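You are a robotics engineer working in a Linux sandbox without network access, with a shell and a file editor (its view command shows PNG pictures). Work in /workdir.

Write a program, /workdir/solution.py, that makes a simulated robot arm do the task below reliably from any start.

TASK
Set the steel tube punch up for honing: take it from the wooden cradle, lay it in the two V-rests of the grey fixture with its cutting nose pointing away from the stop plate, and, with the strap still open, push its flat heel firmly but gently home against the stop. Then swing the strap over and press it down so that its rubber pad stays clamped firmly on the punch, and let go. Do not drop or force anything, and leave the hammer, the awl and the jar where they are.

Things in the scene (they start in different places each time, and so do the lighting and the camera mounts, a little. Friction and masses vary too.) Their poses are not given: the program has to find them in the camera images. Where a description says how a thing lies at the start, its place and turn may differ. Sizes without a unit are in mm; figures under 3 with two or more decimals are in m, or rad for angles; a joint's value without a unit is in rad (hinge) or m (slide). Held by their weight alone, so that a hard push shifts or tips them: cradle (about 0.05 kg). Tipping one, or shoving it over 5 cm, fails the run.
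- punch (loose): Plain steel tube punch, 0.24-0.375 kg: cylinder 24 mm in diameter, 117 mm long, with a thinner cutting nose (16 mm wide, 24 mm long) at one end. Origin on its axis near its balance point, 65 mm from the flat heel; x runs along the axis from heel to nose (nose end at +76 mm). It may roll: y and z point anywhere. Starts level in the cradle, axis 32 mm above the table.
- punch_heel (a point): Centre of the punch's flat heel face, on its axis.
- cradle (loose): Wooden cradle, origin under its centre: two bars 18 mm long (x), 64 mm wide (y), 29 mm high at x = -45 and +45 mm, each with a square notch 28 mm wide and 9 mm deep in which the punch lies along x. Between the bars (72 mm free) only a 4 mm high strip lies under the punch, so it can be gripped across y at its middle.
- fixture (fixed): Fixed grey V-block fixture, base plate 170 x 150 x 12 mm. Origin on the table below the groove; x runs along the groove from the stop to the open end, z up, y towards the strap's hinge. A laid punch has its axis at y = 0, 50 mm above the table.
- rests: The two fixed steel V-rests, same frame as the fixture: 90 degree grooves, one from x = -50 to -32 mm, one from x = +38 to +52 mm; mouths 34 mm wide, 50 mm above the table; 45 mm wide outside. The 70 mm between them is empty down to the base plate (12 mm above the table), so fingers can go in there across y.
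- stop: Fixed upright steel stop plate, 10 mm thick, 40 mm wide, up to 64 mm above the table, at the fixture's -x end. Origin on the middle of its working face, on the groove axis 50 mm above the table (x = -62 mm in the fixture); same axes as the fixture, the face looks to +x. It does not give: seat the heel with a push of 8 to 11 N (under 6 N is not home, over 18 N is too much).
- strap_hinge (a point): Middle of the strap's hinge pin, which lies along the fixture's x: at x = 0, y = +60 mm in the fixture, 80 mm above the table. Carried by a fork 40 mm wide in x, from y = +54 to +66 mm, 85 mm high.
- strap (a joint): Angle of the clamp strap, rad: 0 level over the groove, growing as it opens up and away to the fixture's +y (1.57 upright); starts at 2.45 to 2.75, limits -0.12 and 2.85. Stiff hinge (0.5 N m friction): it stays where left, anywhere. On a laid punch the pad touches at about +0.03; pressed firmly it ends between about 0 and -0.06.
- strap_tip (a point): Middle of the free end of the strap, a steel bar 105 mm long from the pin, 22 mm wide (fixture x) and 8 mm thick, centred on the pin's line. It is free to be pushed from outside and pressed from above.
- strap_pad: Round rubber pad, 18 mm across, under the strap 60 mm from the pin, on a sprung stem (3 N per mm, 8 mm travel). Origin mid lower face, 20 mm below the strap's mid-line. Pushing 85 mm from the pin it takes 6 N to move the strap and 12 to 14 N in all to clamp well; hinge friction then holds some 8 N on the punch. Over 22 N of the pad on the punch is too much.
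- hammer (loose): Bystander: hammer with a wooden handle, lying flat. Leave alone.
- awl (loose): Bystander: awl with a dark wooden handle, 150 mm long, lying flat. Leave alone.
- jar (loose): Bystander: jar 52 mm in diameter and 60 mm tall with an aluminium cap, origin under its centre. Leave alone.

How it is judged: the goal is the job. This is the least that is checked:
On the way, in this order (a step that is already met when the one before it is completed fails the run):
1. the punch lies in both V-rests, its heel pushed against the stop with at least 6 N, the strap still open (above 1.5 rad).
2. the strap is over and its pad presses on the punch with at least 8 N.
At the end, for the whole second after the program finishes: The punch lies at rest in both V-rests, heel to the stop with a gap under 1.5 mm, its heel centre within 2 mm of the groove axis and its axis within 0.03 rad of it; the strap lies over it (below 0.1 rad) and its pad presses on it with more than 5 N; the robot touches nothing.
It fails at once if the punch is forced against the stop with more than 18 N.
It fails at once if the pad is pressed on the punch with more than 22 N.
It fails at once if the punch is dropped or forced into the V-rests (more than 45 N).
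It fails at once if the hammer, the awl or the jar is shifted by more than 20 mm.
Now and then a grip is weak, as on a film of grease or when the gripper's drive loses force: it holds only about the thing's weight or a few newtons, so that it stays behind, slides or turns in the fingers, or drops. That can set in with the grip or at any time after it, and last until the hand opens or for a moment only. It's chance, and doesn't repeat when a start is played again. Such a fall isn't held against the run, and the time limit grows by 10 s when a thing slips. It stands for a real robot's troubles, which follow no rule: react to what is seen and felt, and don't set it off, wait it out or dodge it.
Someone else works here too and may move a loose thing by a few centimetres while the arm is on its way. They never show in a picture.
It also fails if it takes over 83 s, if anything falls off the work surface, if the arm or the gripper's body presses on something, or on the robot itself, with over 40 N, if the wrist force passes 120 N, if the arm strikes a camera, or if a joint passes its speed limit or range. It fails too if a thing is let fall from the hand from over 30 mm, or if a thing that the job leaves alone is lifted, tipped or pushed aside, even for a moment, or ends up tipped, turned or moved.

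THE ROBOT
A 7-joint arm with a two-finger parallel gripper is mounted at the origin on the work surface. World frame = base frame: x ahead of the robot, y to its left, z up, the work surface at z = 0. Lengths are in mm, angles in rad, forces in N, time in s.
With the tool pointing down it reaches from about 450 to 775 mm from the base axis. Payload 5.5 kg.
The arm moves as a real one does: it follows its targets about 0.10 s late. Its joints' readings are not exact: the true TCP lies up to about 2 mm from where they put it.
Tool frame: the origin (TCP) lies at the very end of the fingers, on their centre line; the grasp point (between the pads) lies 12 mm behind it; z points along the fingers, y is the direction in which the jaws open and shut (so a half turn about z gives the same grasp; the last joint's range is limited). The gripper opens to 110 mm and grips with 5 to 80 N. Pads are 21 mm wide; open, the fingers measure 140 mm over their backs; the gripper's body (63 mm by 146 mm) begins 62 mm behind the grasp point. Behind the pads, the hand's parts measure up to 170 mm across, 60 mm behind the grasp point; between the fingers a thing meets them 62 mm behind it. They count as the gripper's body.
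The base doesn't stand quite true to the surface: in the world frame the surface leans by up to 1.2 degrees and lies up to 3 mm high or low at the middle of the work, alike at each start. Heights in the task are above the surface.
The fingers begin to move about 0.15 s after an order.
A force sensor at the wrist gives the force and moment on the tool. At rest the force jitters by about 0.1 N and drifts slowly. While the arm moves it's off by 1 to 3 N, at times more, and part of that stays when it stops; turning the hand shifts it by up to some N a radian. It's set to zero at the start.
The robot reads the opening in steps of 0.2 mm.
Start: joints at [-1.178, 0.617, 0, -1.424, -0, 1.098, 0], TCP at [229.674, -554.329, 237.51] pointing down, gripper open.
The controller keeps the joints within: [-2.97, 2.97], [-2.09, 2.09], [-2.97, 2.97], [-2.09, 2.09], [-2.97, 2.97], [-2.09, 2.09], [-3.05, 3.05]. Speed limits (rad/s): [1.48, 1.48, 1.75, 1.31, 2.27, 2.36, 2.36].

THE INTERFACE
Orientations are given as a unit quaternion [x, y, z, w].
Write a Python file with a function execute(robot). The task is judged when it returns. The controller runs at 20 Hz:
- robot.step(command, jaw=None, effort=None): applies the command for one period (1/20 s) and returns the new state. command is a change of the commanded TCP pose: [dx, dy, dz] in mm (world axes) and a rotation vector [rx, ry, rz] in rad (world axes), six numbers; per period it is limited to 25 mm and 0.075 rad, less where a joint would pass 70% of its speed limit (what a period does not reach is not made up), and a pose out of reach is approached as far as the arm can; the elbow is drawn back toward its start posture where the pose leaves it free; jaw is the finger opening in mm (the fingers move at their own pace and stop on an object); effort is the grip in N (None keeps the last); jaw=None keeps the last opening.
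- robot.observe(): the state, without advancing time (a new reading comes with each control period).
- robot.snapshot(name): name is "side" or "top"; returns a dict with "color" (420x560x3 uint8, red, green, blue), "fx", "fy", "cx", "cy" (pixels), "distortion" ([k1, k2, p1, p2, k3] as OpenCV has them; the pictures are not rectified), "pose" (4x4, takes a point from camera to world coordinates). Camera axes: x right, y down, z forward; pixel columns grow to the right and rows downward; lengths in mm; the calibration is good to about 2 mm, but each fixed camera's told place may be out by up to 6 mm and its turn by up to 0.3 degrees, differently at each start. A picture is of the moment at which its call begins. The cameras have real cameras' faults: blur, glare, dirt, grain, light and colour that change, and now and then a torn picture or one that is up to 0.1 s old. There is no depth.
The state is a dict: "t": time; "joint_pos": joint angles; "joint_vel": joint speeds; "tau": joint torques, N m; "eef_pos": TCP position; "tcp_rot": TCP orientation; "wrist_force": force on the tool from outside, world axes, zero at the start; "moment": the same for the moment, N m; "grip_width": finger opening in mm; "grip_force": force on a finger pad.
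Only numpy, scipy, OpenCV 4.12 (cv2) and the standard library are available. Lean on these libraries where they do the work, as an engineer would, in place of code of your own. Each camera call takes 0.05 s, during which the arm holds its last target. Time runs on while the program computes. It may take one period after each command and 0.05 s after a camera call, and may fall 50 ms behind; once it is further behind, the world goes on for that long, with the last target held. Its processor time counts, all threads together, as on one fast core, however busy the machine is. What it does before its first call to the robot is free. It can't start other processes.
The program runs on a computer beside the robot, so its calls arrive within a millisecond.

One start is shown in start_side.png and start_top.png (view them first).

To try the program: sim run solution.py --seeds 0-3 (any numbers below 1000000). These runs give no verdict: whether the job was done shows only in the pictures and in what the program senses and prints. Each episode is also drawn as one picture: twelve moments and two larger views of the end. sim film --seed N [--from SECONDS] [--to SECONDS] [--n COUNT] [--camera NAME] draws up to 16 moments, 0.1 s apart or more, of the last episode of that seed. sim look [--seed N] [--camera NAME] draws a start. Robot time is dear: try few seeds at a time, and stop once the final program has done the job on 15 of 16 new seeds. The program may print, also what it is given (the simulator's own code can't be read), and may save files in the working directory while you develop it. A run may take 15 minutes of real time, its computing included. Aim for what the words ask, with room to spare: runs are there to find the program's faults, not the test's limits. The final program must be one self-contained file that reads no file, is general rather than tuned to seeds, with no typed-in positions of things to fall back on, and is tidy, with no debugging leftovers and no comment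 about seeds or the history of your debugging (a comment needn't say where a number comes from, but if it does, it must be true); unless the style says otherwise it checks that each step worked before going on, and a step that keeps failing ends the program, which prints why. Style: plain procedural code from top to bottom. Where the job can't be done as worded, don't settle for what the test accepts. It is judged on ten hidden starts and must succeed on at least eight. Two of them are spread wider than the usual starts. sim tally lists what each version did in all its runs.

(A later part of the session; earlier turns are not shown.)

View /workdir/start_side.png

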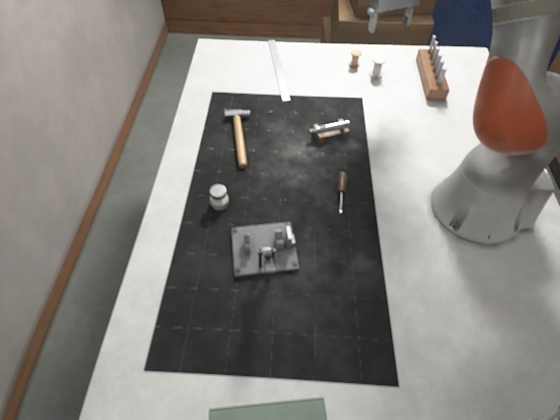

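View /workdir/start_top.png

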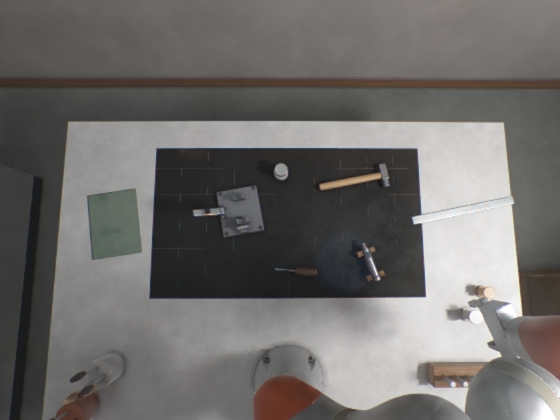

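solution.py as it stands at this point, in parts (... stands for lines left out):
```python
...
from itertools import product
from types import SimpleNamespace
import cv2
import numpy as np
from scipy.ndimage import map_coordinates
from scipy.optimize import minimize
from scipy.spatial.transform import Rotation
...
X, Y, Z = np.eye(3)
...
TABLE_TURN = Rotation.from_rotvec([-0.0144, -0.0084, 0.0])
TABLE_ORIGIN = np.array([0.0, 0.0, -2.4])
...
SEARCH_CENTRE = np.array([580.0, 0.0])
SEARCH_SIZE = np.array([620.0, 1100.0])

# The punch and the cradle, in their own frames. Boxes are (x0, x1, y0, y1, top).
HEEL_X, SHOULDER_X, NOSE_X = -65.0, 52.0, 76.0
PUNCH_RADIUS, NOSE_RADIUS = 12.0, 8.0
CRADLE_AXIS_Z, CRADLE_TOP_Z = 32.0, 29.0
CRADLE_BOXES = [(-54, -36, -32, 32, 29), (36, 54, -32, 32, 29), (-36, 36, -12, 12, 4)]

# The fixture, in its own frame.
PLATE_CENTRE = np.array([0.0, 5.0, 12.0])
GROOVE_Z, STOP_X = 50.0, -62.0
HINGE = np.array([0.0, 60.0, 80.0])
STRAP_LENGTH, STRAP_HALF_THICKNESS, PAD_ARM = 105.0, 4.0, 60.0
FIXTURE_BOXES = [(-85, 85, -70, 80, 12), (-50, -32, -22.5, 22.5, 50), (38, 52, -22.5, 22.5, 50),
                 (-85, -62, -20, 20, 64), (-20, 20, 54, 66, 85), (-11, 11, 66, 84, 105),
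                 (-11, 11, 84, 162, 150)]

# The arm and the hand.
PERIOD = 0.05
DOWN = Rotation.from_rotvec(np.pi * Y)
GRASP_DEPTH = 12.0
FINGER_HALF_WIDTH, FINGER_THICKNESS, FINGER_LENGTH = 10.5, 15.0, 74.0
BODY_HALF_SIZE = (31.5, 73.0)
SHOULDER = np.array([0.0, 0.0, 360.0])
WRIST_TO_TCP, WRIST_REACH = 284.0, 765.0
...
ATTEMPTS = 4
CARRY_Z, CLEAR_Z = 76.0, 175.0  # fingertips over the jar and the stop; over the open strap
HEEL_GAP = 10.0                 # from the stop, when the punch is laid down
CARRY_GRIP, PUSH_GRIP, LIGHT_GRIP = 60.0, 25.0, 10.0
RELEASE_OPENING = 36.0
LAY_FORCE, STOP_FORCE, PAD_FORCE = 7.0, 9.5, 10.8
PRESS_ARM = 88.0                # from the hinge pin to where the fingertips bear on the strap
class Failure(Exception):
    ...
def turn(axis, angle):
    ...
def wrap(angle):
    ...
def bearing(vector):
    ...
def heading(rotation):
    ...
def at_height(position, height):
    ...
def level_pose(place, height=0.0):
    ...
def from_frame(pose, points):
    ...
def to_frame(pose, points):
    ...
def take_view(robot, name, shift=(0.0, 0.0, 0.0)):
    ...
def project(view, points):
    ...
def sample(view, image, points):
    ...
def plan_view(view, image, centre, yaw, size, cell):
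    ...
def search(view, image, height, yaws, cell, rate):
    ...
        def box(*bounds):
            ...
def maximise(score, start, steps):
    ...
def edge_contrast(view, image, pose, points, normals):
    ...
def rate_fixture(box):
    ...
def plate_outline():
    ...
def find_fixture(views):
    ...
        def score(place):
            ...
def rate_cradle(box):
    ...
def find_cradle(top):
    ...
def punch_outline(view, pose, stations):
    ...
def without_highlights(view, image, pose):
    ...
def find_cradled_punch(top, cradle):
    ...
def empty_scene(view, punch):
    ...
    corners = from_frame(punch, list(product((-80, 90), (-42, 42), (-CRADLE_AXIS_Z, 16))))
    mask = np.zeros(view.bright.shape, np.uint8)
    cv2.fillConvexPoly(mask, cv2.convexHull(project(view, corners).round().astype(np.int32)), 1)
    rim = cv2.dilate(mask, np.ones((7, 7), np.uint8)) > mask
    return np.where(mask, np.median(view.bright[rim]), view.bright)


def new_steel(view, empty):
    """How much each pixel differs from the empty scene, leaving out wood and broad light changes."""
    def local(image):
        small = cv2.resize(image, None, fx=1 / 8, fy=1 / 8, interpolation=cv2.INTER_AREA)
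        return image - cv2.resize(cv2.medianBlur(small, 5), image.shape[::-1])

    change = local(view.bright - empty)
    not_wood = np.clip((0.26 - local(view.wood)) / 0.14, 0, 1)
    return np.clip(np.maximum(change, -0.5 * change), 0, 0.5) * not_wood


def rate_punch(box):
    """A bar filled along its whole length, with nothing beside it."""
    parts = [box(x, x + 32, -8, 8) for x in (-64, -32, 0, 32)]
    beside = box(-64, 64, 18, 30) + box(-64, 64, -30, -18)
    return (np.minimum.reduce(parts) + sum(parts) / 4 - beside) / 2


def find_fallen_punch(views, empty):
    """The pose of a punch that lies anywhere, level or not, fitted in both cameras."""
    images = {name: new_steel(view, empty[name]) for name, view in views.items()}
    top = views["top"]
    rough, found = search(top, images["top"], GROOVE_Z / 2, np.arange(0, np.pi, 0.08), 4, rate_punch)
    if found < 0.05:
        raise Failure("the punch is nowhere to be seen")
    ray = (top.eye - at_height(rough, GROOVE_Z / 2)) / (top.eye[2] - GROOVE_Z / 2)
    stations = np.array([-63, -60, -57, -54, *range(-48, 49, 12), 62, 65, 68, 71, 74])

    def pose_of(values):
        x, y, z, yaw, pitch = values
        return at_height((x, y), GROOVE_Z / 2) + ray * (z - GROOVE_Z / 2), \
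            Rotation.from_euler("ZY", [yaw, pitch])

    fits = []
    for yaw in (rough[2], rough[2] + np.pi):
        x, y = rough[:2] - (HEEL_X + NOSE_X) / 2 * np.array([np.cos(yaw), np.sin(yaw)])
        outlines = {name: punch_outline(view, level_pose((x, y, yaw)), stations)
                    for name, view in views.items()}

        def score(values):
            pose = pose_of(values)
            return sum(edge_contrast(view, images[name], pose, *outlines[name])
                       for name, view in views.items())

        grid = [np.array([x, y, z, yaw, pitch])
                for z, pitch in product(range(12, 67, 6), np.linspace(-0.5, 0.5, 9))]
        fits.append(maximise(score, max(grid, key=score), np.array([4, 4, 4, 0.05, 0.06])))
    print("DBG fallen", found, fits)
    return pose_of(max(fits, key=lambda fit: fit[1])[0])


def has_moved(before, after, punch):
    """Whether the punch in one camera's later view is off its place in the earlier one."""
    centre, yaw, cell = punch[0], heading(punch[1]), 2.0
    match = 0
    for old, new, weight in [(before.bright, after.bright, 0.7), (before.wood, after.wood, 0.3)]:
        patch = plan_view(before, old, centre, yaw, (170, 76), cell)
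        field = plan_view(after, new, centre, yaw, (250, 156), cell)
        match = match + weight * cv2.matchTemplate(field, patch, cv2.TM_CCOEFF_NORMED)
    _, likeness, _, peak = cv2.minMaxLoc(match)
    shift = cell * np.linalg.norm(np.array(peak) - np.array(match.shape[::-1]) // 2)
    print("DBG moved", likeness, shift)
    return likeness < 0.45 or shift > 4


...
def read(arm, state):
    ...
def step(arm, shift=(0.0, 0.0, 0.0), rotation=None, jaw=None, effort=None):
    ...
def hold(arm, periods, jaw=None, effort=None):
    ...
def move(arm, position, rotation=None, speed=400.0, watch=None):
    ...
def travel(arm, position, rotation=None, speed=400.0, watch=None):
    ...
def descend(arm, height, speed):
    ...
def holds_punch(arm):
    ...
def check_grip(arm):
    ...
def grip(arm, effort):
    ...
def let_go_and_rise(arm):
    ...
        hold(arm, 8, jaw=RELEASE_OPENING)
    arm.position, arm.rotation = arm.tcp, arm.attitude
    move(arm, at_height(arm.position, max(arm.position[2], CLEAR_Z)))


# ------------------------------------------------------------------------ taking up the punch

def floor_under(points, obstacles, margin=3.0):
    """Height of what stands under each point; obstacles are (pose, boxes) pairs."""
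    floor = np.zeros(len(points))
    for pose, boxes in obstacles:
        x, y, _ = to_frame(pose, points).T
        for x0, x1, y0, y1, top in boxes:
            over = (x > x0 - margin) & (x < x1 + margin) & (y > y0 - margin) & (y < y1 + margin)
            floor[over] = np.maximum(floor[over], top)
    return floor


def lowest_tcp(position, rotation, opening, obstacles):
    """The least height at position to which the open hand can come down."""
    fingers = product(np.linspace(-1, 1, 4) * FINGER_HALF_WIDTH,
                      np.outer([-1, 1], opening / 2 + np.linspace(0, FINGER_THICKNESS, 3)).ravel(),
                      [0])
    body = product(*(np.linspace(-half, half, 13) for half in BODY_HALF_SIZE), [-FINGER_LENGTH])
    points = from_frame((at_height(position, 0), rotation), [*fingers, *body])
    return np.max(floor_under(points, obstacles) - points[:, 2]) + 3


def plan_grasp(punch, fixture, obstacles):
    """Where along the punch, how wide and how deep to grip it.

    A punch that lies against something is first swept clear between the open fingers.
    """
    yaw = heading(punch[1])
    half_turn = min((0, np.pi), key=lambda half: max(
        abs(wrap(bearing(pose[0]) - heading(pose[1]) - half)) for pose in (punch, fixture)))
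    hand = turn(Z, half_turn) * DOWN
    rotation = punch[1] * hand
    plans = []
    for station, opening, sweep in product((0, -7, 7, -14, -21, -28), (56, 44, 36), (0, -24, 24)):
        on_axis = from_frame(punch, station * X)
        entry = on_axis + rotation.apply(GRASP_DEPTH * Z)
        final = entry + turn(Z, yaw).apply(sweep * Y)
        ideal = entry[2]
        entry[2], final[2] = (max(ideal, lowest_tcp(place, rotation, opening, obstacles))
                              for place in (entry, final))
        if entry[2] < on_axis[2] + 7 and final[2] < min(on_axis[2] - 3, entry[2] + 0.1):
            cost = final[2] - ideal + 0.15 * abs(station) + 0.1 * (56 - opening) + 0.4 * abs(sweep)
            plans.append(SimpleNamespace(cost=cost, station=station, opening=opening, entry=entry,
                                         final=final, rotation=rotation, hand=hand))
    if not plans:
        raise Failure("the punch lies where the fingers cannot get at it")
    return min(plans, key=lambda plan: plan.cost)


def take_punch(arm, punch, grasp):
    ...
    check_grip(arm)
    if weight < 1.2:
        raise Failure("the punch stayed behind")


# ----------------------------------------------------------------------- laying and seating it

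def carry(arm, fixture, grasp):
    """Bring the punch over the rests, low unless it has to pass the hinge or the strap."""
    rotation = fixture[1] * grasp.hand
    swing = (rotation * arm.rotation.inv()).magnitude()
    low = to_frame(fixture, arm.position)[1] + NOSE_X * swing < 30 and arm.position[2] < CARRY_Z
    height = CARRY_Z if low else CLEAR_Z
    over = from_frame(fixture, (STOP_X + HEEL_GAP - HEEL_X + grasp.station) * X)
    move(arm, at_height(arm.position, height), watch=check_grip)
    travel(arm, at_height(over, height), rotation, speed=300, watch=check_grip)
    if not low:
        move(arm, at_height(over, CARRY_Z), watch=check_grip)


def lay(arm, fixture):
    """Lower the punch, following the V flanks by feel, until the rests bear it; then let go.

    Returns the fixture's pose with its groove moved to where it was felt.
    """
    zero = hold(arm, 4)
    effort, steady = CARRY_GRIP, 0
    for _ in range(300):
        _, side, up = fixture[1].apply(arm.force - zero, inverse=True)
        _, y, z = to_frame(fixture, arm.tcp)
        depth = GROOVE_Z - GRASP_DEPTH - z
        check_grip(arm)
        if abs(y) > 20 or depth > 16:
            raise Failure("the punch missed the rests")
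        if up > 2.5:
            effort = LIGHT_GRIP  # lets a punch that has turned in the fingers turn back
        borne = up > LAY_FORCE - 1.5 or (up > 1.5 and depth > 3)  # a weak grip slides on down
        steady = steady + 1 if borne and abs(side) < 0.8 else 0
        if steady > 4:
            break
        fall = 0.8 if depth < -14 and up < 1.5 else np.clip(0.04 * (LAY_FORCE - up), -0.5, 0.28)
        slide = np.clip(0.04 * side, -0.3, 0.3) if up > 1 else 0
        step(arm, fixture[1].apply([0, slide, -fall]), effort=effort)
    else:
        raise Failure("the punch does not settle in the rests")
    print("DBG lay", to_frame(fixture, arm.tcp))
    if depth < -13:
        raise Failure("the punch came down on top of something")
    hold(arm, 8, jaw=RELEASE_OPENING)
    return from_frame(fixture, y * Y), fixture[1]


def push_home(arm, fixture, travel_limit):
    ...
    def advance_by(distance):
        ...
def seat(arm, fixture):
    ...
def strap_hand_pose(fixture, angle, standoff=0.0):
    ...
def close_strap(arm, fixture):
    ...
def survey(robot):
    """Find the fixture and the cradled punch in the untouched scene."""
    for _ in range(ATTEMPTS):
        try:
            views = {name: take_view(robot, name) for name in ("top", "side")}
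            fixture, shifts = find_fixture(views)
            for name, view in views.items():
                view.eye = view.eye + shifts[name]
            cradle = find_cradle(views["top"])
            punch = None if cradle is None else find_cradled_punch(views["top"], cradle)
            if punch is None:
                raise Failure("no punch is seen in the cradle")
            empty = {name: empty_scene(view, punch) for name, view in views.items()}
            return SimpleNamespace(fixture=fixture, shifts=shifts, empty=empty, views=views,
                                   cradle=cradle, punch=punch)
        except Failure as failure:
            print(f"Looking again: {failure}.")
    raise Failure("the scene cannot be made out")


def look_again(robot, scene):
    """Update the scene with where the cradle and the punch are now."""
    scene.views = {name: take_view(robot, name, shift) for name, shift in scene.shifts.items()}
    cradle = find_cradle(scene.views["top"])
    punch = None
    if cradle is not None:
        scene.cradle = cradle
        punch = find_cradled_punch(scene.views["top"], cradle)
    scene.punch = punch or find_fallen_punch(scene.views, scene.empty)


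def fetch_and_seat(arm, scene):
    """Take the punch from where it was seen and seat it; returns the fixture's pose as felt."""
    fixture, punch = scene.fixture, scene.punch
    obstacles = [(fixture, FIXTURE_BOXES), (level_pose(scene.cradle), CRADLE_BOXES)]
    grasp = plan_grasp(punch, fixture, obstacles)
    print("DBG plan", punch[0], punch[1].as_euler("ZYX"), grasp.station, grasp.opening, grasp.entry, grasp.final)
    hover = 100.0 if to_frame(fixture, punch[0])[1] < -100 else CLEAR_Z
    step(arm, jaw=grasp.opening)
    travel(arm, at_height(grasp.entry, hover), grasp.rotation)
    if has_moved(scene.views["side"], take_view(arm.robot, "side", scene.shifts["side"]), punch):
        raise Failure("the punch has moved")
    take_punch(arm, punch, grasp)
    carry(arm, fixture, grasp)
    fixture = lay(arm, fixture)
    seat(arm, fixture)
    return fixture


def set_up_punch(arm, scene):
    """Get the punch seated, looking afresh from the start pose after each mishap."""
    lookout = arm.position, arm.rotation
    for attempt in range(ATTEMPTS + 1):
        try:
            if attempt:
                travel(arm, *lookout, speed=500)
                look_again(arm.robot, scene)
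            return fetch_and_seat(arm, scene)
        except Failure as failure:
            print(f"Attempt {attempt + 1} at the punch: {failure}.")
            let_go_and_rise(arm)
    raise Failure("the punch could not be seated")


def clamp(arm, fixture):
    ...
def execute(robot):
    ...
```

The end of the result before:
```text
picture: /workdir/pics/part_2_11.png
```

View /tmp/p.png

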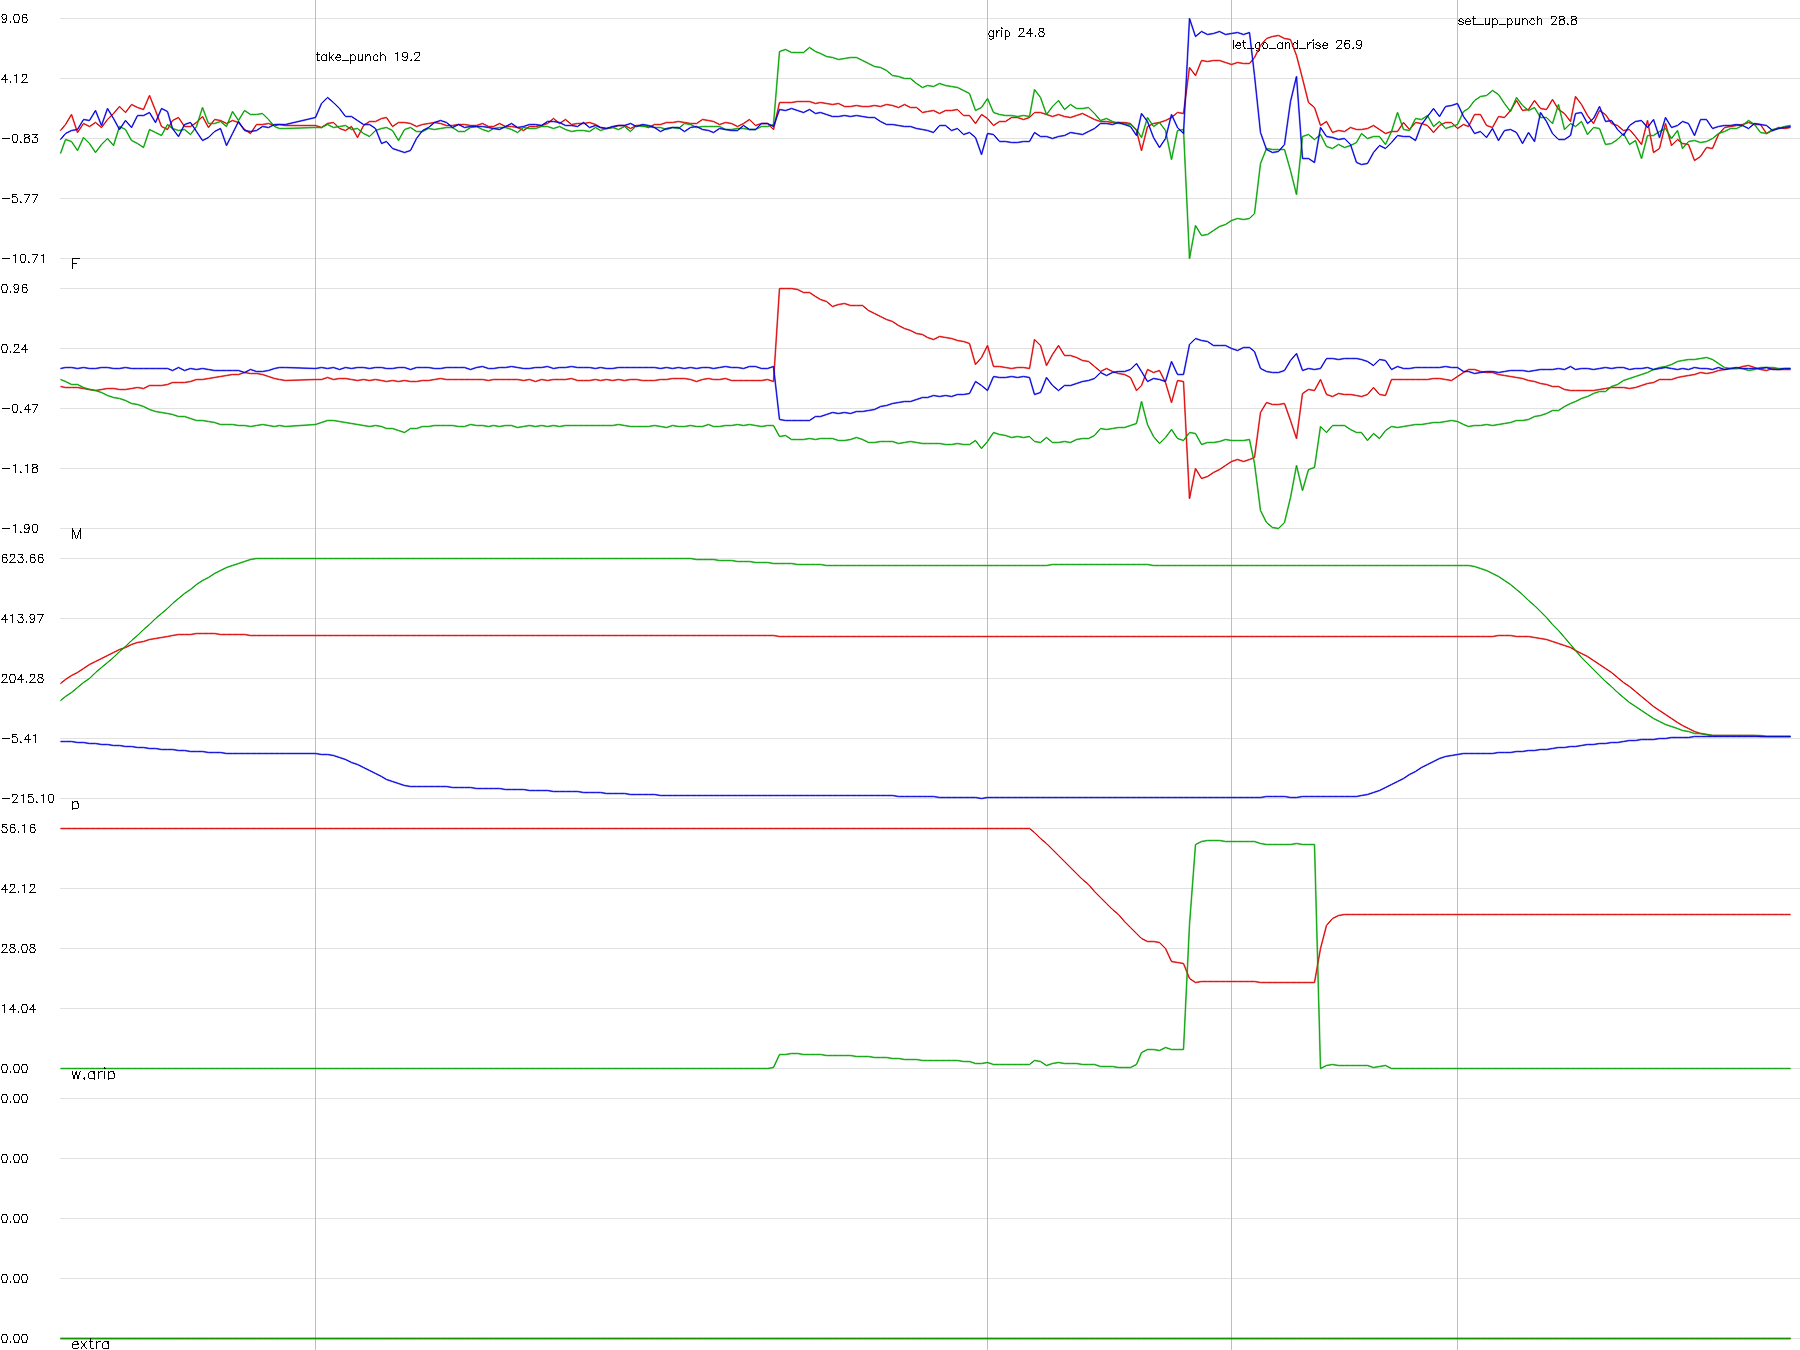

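```bash
cd /workdir; python3 - <<'E'
s=open('solution.py').read()
def rep(a,b):
    global s
    assert s.count(a)==1,a
    s=s.replace(a,b)
def between(a,b,new):
    global s
    i=s.index(a);j=s.index(b,i);s=s[:i]+new+s[j:]
rep('''CRADLE_BOXES = [(-54, -36, -32, 32, 29), (36, 54, -32, 32, 29), (-36, 36, -12, 12, 4)]''',
'''CRADLE_BOXES = [(-36, 36, -12, 12, 4)] + [
    (x - 9, x + 9, *part) for x in (-45, 45) for part in [(-32, -14, 29), (-14, 14, 20), (14, 32, 29)]]''')
rep('''(-20, 20, 54, 66, 85), (-11, 11, 66, 84, 105),
                 (-11, 11, 84, 162, 150)]''','''(-20, 20, 54, 66, 85)]
OPEN_STRAP_BOXES = [(-11, 11, 66, 84, 105), (-11, 11, 84, 162, 150)]''')
between('def floor_under','def lowest_tcp','')
rep('floor_under(points, obstacles) - points','floor_under(points, obstacles, 6) - points')
between('def new_steel','def rate_punch','''def new_steel(view, empty):
    """How much brighter each pixel is than in the empty scene, less wood and broad light changes."""
    def local(image):
        small = cv2.resize(image, None, fx=1 / 8, fy=1 / 8, interpolation=cv2.INTER_AREA)
        return image - cv2.resize(cv2.medianBlur(small, 5), image.shape[::-1])

    not_wood = np.clip((0.26 - local(view.wood)) / 0.14, 0, 1)
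    return np.clip(local(view.bright - empty), 0, 0.4) * not_wood


''')
between('def find_fallen_punch','def has_moved','''def floor_under(points, obstacles, margin):
    """Height of what stands under each point; obstacles are (pose, boxes) pairs."""
    floor = np.zeros(len(points))
    for pose, boxes in obstacles:
        x, y, _ = to_frame(pose, points).T
        for x0, x1, y0, y1, top in boxes:
            over = (x > x0 - margin) & (x < x1 + margin) & (y > y0 - margin) & (y < y1 + margin)
            floor[over] = np.maximum(floor[over], top)
    return floor


def resting_pose(place, supports):
    """The pose in which the punch's balance point is lowest on what stands under this place."""
    stations = np.linspace(HEEL_X, NOSE_X, 48)
    heights = floor_under(from_frame(level_pose(place), stations[:, None] * X), supports, -2)
    heights += np.where(stations > SHOULDER_X, NOSE_RADIUS, PUNCH_RADIUS)
    slopes = np.linspace(-0.7, 0.7, 71)
    centre = np.max(heights - slopes[:, None] * stations, axis=1)
    best = np.argmin(centre + 4 * np.abs(slopes))
    return at_height(place, centre[best]), Rotation.from_euler("ZY", [place[2], -np.arctan(slopes[best])])


def find_fallen_punch(scene):
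    """The pose of a punch that lies anywhere: on the mat, on the fixture or across the cradle."""
    fixture, top = scene.fixture, scene.views["top"]
    images = {name: new_steel(view, scene.empty[name]) for name, view in scene.views.items()}
    supports = [(fixture, FIXTURE_BOXES), (level_pose(scene.cradle), CRADLE_BOXES)]
    stations = np.array([-63, -60, -57, -54, *range(-48, 49, 12), 62, 65, 68, 71, 74])

    def contrast(name, pose, outline):
        points, normals = outline
        return edge_contrast(scene.views[name], images[name], pose, np.vstack([points, points]),
                             np.vstack([normals, 2 * normals]))

    def along_ray(position, height):
        return top.eye + (position - top.eye) * (top.eye[2] - height) / (top.eye[2] - position[2])

    rough, found = search(top, images["top"], GROOVE_Z, np.arange(0, np.pi, 0.06), 4, rate_punch)
    print("DBG found", found, to_frame(fixture, at_height(rough, 50)), rough[2] - heading(fixture[1]))
    if found < 0.04:
        raise Failure("the punch is nowhere to be seen")
    x, y, _ = to_frame(fixture, at_height(rough, GROOVE_Z))
    in_groove = abs(y) < 11 and -15 < x < 45 and abs(np.sin(rough[2] - heading(fixture[1]))) < 0.15

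    fits = []
    for yaw in (rough[2], rough[2] + np.pi):
        if in_groove:
            flip = np.pi * (np.cos(yaw - heading(fixture[1])) < 0)
            poses = [(from_frame(fixture, [slide, 0, GROOVE_Z]), fixture[1] * turn(Z, flip))
                     for slide in range(3, 34)]
            outlines = {name: punch_outline(view, poses[0], stations)
                        for name, view in scene.views.items()}
            score, pose = max(((sum(contrast(name, pose, outlines[name]) for name in outlines), pose)
                               for pose in poses), key=lambda fit: fit[0])
        else:
            pose = level_pose((*rough[:2], yaw), GROOVE_Z)
            outline = punch_outline(top, pose, stations)
            for _ in range(3):
                (position, rotation), pitch = pose, turn(Z, -heading(pose[1])) * pose[1]
                place, score = maximise(
                    lambda p: contrast("top", (at_height(p, position[2]), turn(Z, p[2]) * pitch), outline),
                    at_height(position, heading(rotation)), np.array([4, 4, 0.05]))
                seen = at_height(place, position[2])
                pose = min((resting_pose(at_height(along_ray(seen, z), place[2]), supports)
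                            for z in (PUNCH_RADIUS, position[2])), key=lambda pose: pose[0][2])
                pose = along_ray(seen, pose[0][2]), pose[1]
        # Nose and heel are hard to tell apart against the plate, and a fall seldom swaps them.
        trust = 0.06 if pose[0][2] < PUNCH_RADIUS + 2 else 0.3
        fits.append((score * (1 + trust * pose[1].apply(X) @ scene.nose), pose))
        print("DBG fit", round(score, 3), to_frame(fixture, pose[0]), pose[1].as_euler("ZYX"))
    return max(fits, key=lambda fit: fit[0])[1]


''')
rep('''(0, -7, 7, -14, -21, -28), (56, 44, 36), (0, -24, 24))''','''(0, -7, -14, -21, -28), (56, 44), (0, -30, 30, -45, 45))''')
rep('min(on_axis[2] - 3,','min(on_axis[2] - 6,')
rep('0.1 * (56 - opening) + 0.4 * abs(sweep)','0.2 * (56 - opening) + 0.3 * abs(sweep)')
rep('speed=25)','speed=35)')
between('    effort, steady = CARRY_GRIP, 0','    print("DBG lay"','''    effort, loads = CARRY_GRIP, []
    for _ in range(240):
        loads.append(fixture[1].apply(arm.force - zero, inverse=True))
        _, side, up = loads[-1]
        _, y, z = to_frame(fixture, arm.tcp)
        depth = GROOVE_Z - GRASP_DEPTH - z
        check_grip(arm)
        if abs(y) > 20 or depth > 16:
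            raise Failure("the punch missed the rests")
        if up > 2.5 and effort == CARRY_GRIP:
            effort = LIGHT_GRIP  # lets a punch that has turned in the fingers turn back
            if depth < -20:  # so high up, the heel may be on top of the stop
                move(arm, arm.tcp + 4 * Z)
                move(arm, arm.position + fixture[1].apply(8 * X))
                continue
        _, mean_side, mean_up = np.mean(loads[-5:], axis=0)
        needed = 1.5 if depth > 3 else LAY_FORCE - 1.5  # a weak grip slides on down instead
        if mean_up > needed and abs(mean_side) < 0.15 * mean_up:
            break
        if depth < -14 and up < 1.5:
            fall = 0.8
        else:
            fall = np.clip(0.04 * (LAY_FORCE - up), 0, 0.28)
        slide = np.clip(0.04 * side, -0.3, 0.3) if up > 1 else 0
        step(arm, fixture[1].apply([0, slide, -fall]), effort=effort)
    else:
        raise Failure("the punch does not settle in the rests")
''')
rep('cradle=cradle, punch=punch)','cradle=cradle, punch=punch, nose=punch[1].apply(X))')
between('def look_again','def fetch_and_seat','''def look_again(robot, scene):
    """Update the scene with where the cradle and the punch are now."""
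    scene.views = {name: take_view(robot, name, shift) for name, shift in scene.shifts.items()}
    cradle = find_cradle(scene.views["top"])
    punch = None
    if cradle is not None:
        scene.cradle = cradle
        punch = find_cradled_punch(scene.views["top"], cradle)
    scene.punch = punch or find_fallen_punch(scene)


def look_until_still(arm, scene):
    """Look again, and go on looking while the punch rolls."""
    for _ in range(8):
        look_again(arm.robot, scene)
        hold(arm, 6)
        later = take_view(arm.robot, "top", scene.shifts["top"])
        if not has_moved(scene.views["top"], later, scene.punch, tolerance=1.5):
            return
    raise Failure("the punch does not come to rest")


''')
rep('                look_again(arm.robot, scene)\n            return','                look_until_still(arm, scene)\n            return')
rep('def has_moved(before, after, punch):','def has_moved(before, after, punch, tolerance):')
rep('heading(punch[1]), 2.0\n','heading(punch[1]), 1.5\n')
rep('shift > 4','shift > tolerance')
rep('''    if has_moved(scene.views["side"], take_view(arm.robot, "side", scene.shifts["side"]), punch):''','''    later = take_view(arm.robot, "side", scene.shifts["side"])
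    if has_moved(scene.views["side"], later, punch, tolerance=5):''')
rep('[(fixture, FIXTURE_BOXES), (level_pose(scene.cradle), CRADLE_BOXES)]\n    grasp','[(fixture, FIXTURE_BOXES + OPEN_STRAP_BOXES),\n                 (level_pose(scene.cradle), CRADLE_BOXES)]\n    grasp')
rep('''    carry(arm, fixture, grasp)
    fixture = lay''','''    try:
        carry(arm, fixture, grasp)
    finally:
        scene.nose = (arm.attitude * grasp.hand.inv()).apply(X)
    fixture = lay''')
open('solution.py','w').write(s)
E
python3 dev/fall.py 'drops/*' 2 | grep -v cradled
```

View /tmp/f0.png

```text
DBG found 0.1713295429944992 [ 3.97 -0.23 50.  ] 3.1592254566823073
DBG fit 0.352 [20.  0. 50.] [2.86 0.   0.  ]
DBG fit 0.377 [ 9.  0. 50.] [-0.28  0.    0.  ]
drops/409096a.pkl 15 t 0.43 [ 9.  0. 50.] [0. 0. 0.]
DBG found 0.3451452851295471 [   0.98 -284.33   50.  ] 3.1592254566823073
DBG fit 0.286 [  12.36 -293.59   12.  ] [2.87 0.   0.  ]
DBG fit 0.317 [   1.82 -293.61   12.  ] [-0.28  0.    0.  ]
drops/409096a.pkl 32 t 0.5 [   1.82 -293.61   12.  ] [0. 0. 0.]
DBG found 0.39167553186416626 [ 59.82 -82.62  50.  ] 3.1553704484513303
DBG fit 0.283 [ 71.46 -82.22  12.  ] [2.89 0.   0.  ]
DBG fit 0.346 [ 61.01 -82.58  12.  ] [-0.25  0.    0.  ]
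drops/409593a.pkl 14 t 0.49 [ 61.01 -82.58  12.  ] [0.02 0.   0.  ]
DBG found 0.14678215980529785 [29.56  3.38 50.  ] 3.096162061290703
DBG fit 0.344 [33. -0. 50.] [3.05 0.   0.  ]
DBG fit 0.33 [23.  0. 50.] [-0.1  0.   0. ]
drops/413106a.pkl 18 t 0.42 [23.  0. 50.] [0. 0. 0.]
DBG found 0.1539476066827774 [29.56  3.38 50.  ] 3.096162061290703
DBG fit 0.336 [33. -0. 50.] [3.05 0.   0.  ]
DBG fit 0.325 [23.  0. 50.] [-0.1  0.   0. ]
drops/413106a.pkl 32 t 0.45 [23.  0. 50.] [0. 0. 0.]
DBG found 0.1656620055437088 [ 2.49 -4.4  50.  ] -0.036791712454797204
DBG fit 0.326 [16. -0. 50.] [0.22 0.   0.  ]
DBG fit 0.317 [28.  0. 50.] [-2.92  0.    0.  ]
drops/433387a.pkl 16 t 0.47 [16. -0. 50.] [0. 0. 0.]
DBG found 0.15800873935222626 [32.69 -2.37 50.  ] 0.023208287545202794
DBG fit 0.323 [16. -0. 50.] [0.22 0.   0.  ]
DBG fit 0.319 [28.  0. 50.] [-2.92  0.    0.  ]
drops/433387a.pkl 30 t 0.47 [16. -0. 50.] [0. 0. 0.]
DBG found 0.3874577283859253 [-37.92 -81.65  50.  ] 3.140817966386543
DBG fit 0.297 [-24.01 -83.12  12.  ] [3. 0. 0.]
DBG fit 0.348 [-34.89 -83.04  12.  ] [-0.13  0.    0.  ]
drops/436451a.pkl 14 t 0.52 [-34.89 -83.04  12.  ] [0.01 0.   0.  ]
DBG found 0.3945806622505188 [-37.92 -81.65  50.  ] 3.140817966386543
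DBG fit 0.306 [-25.78 -84.09  12.  ] [3. 0. 0.]
DBG fit 0.346 [-34.89 -83.86  12.  ] [-0.14  0.    0.  ]
drops/436451a.pkl 27 t 0.5 [-34.89 -83.86  12.  ] [0. 0. 0.]
```

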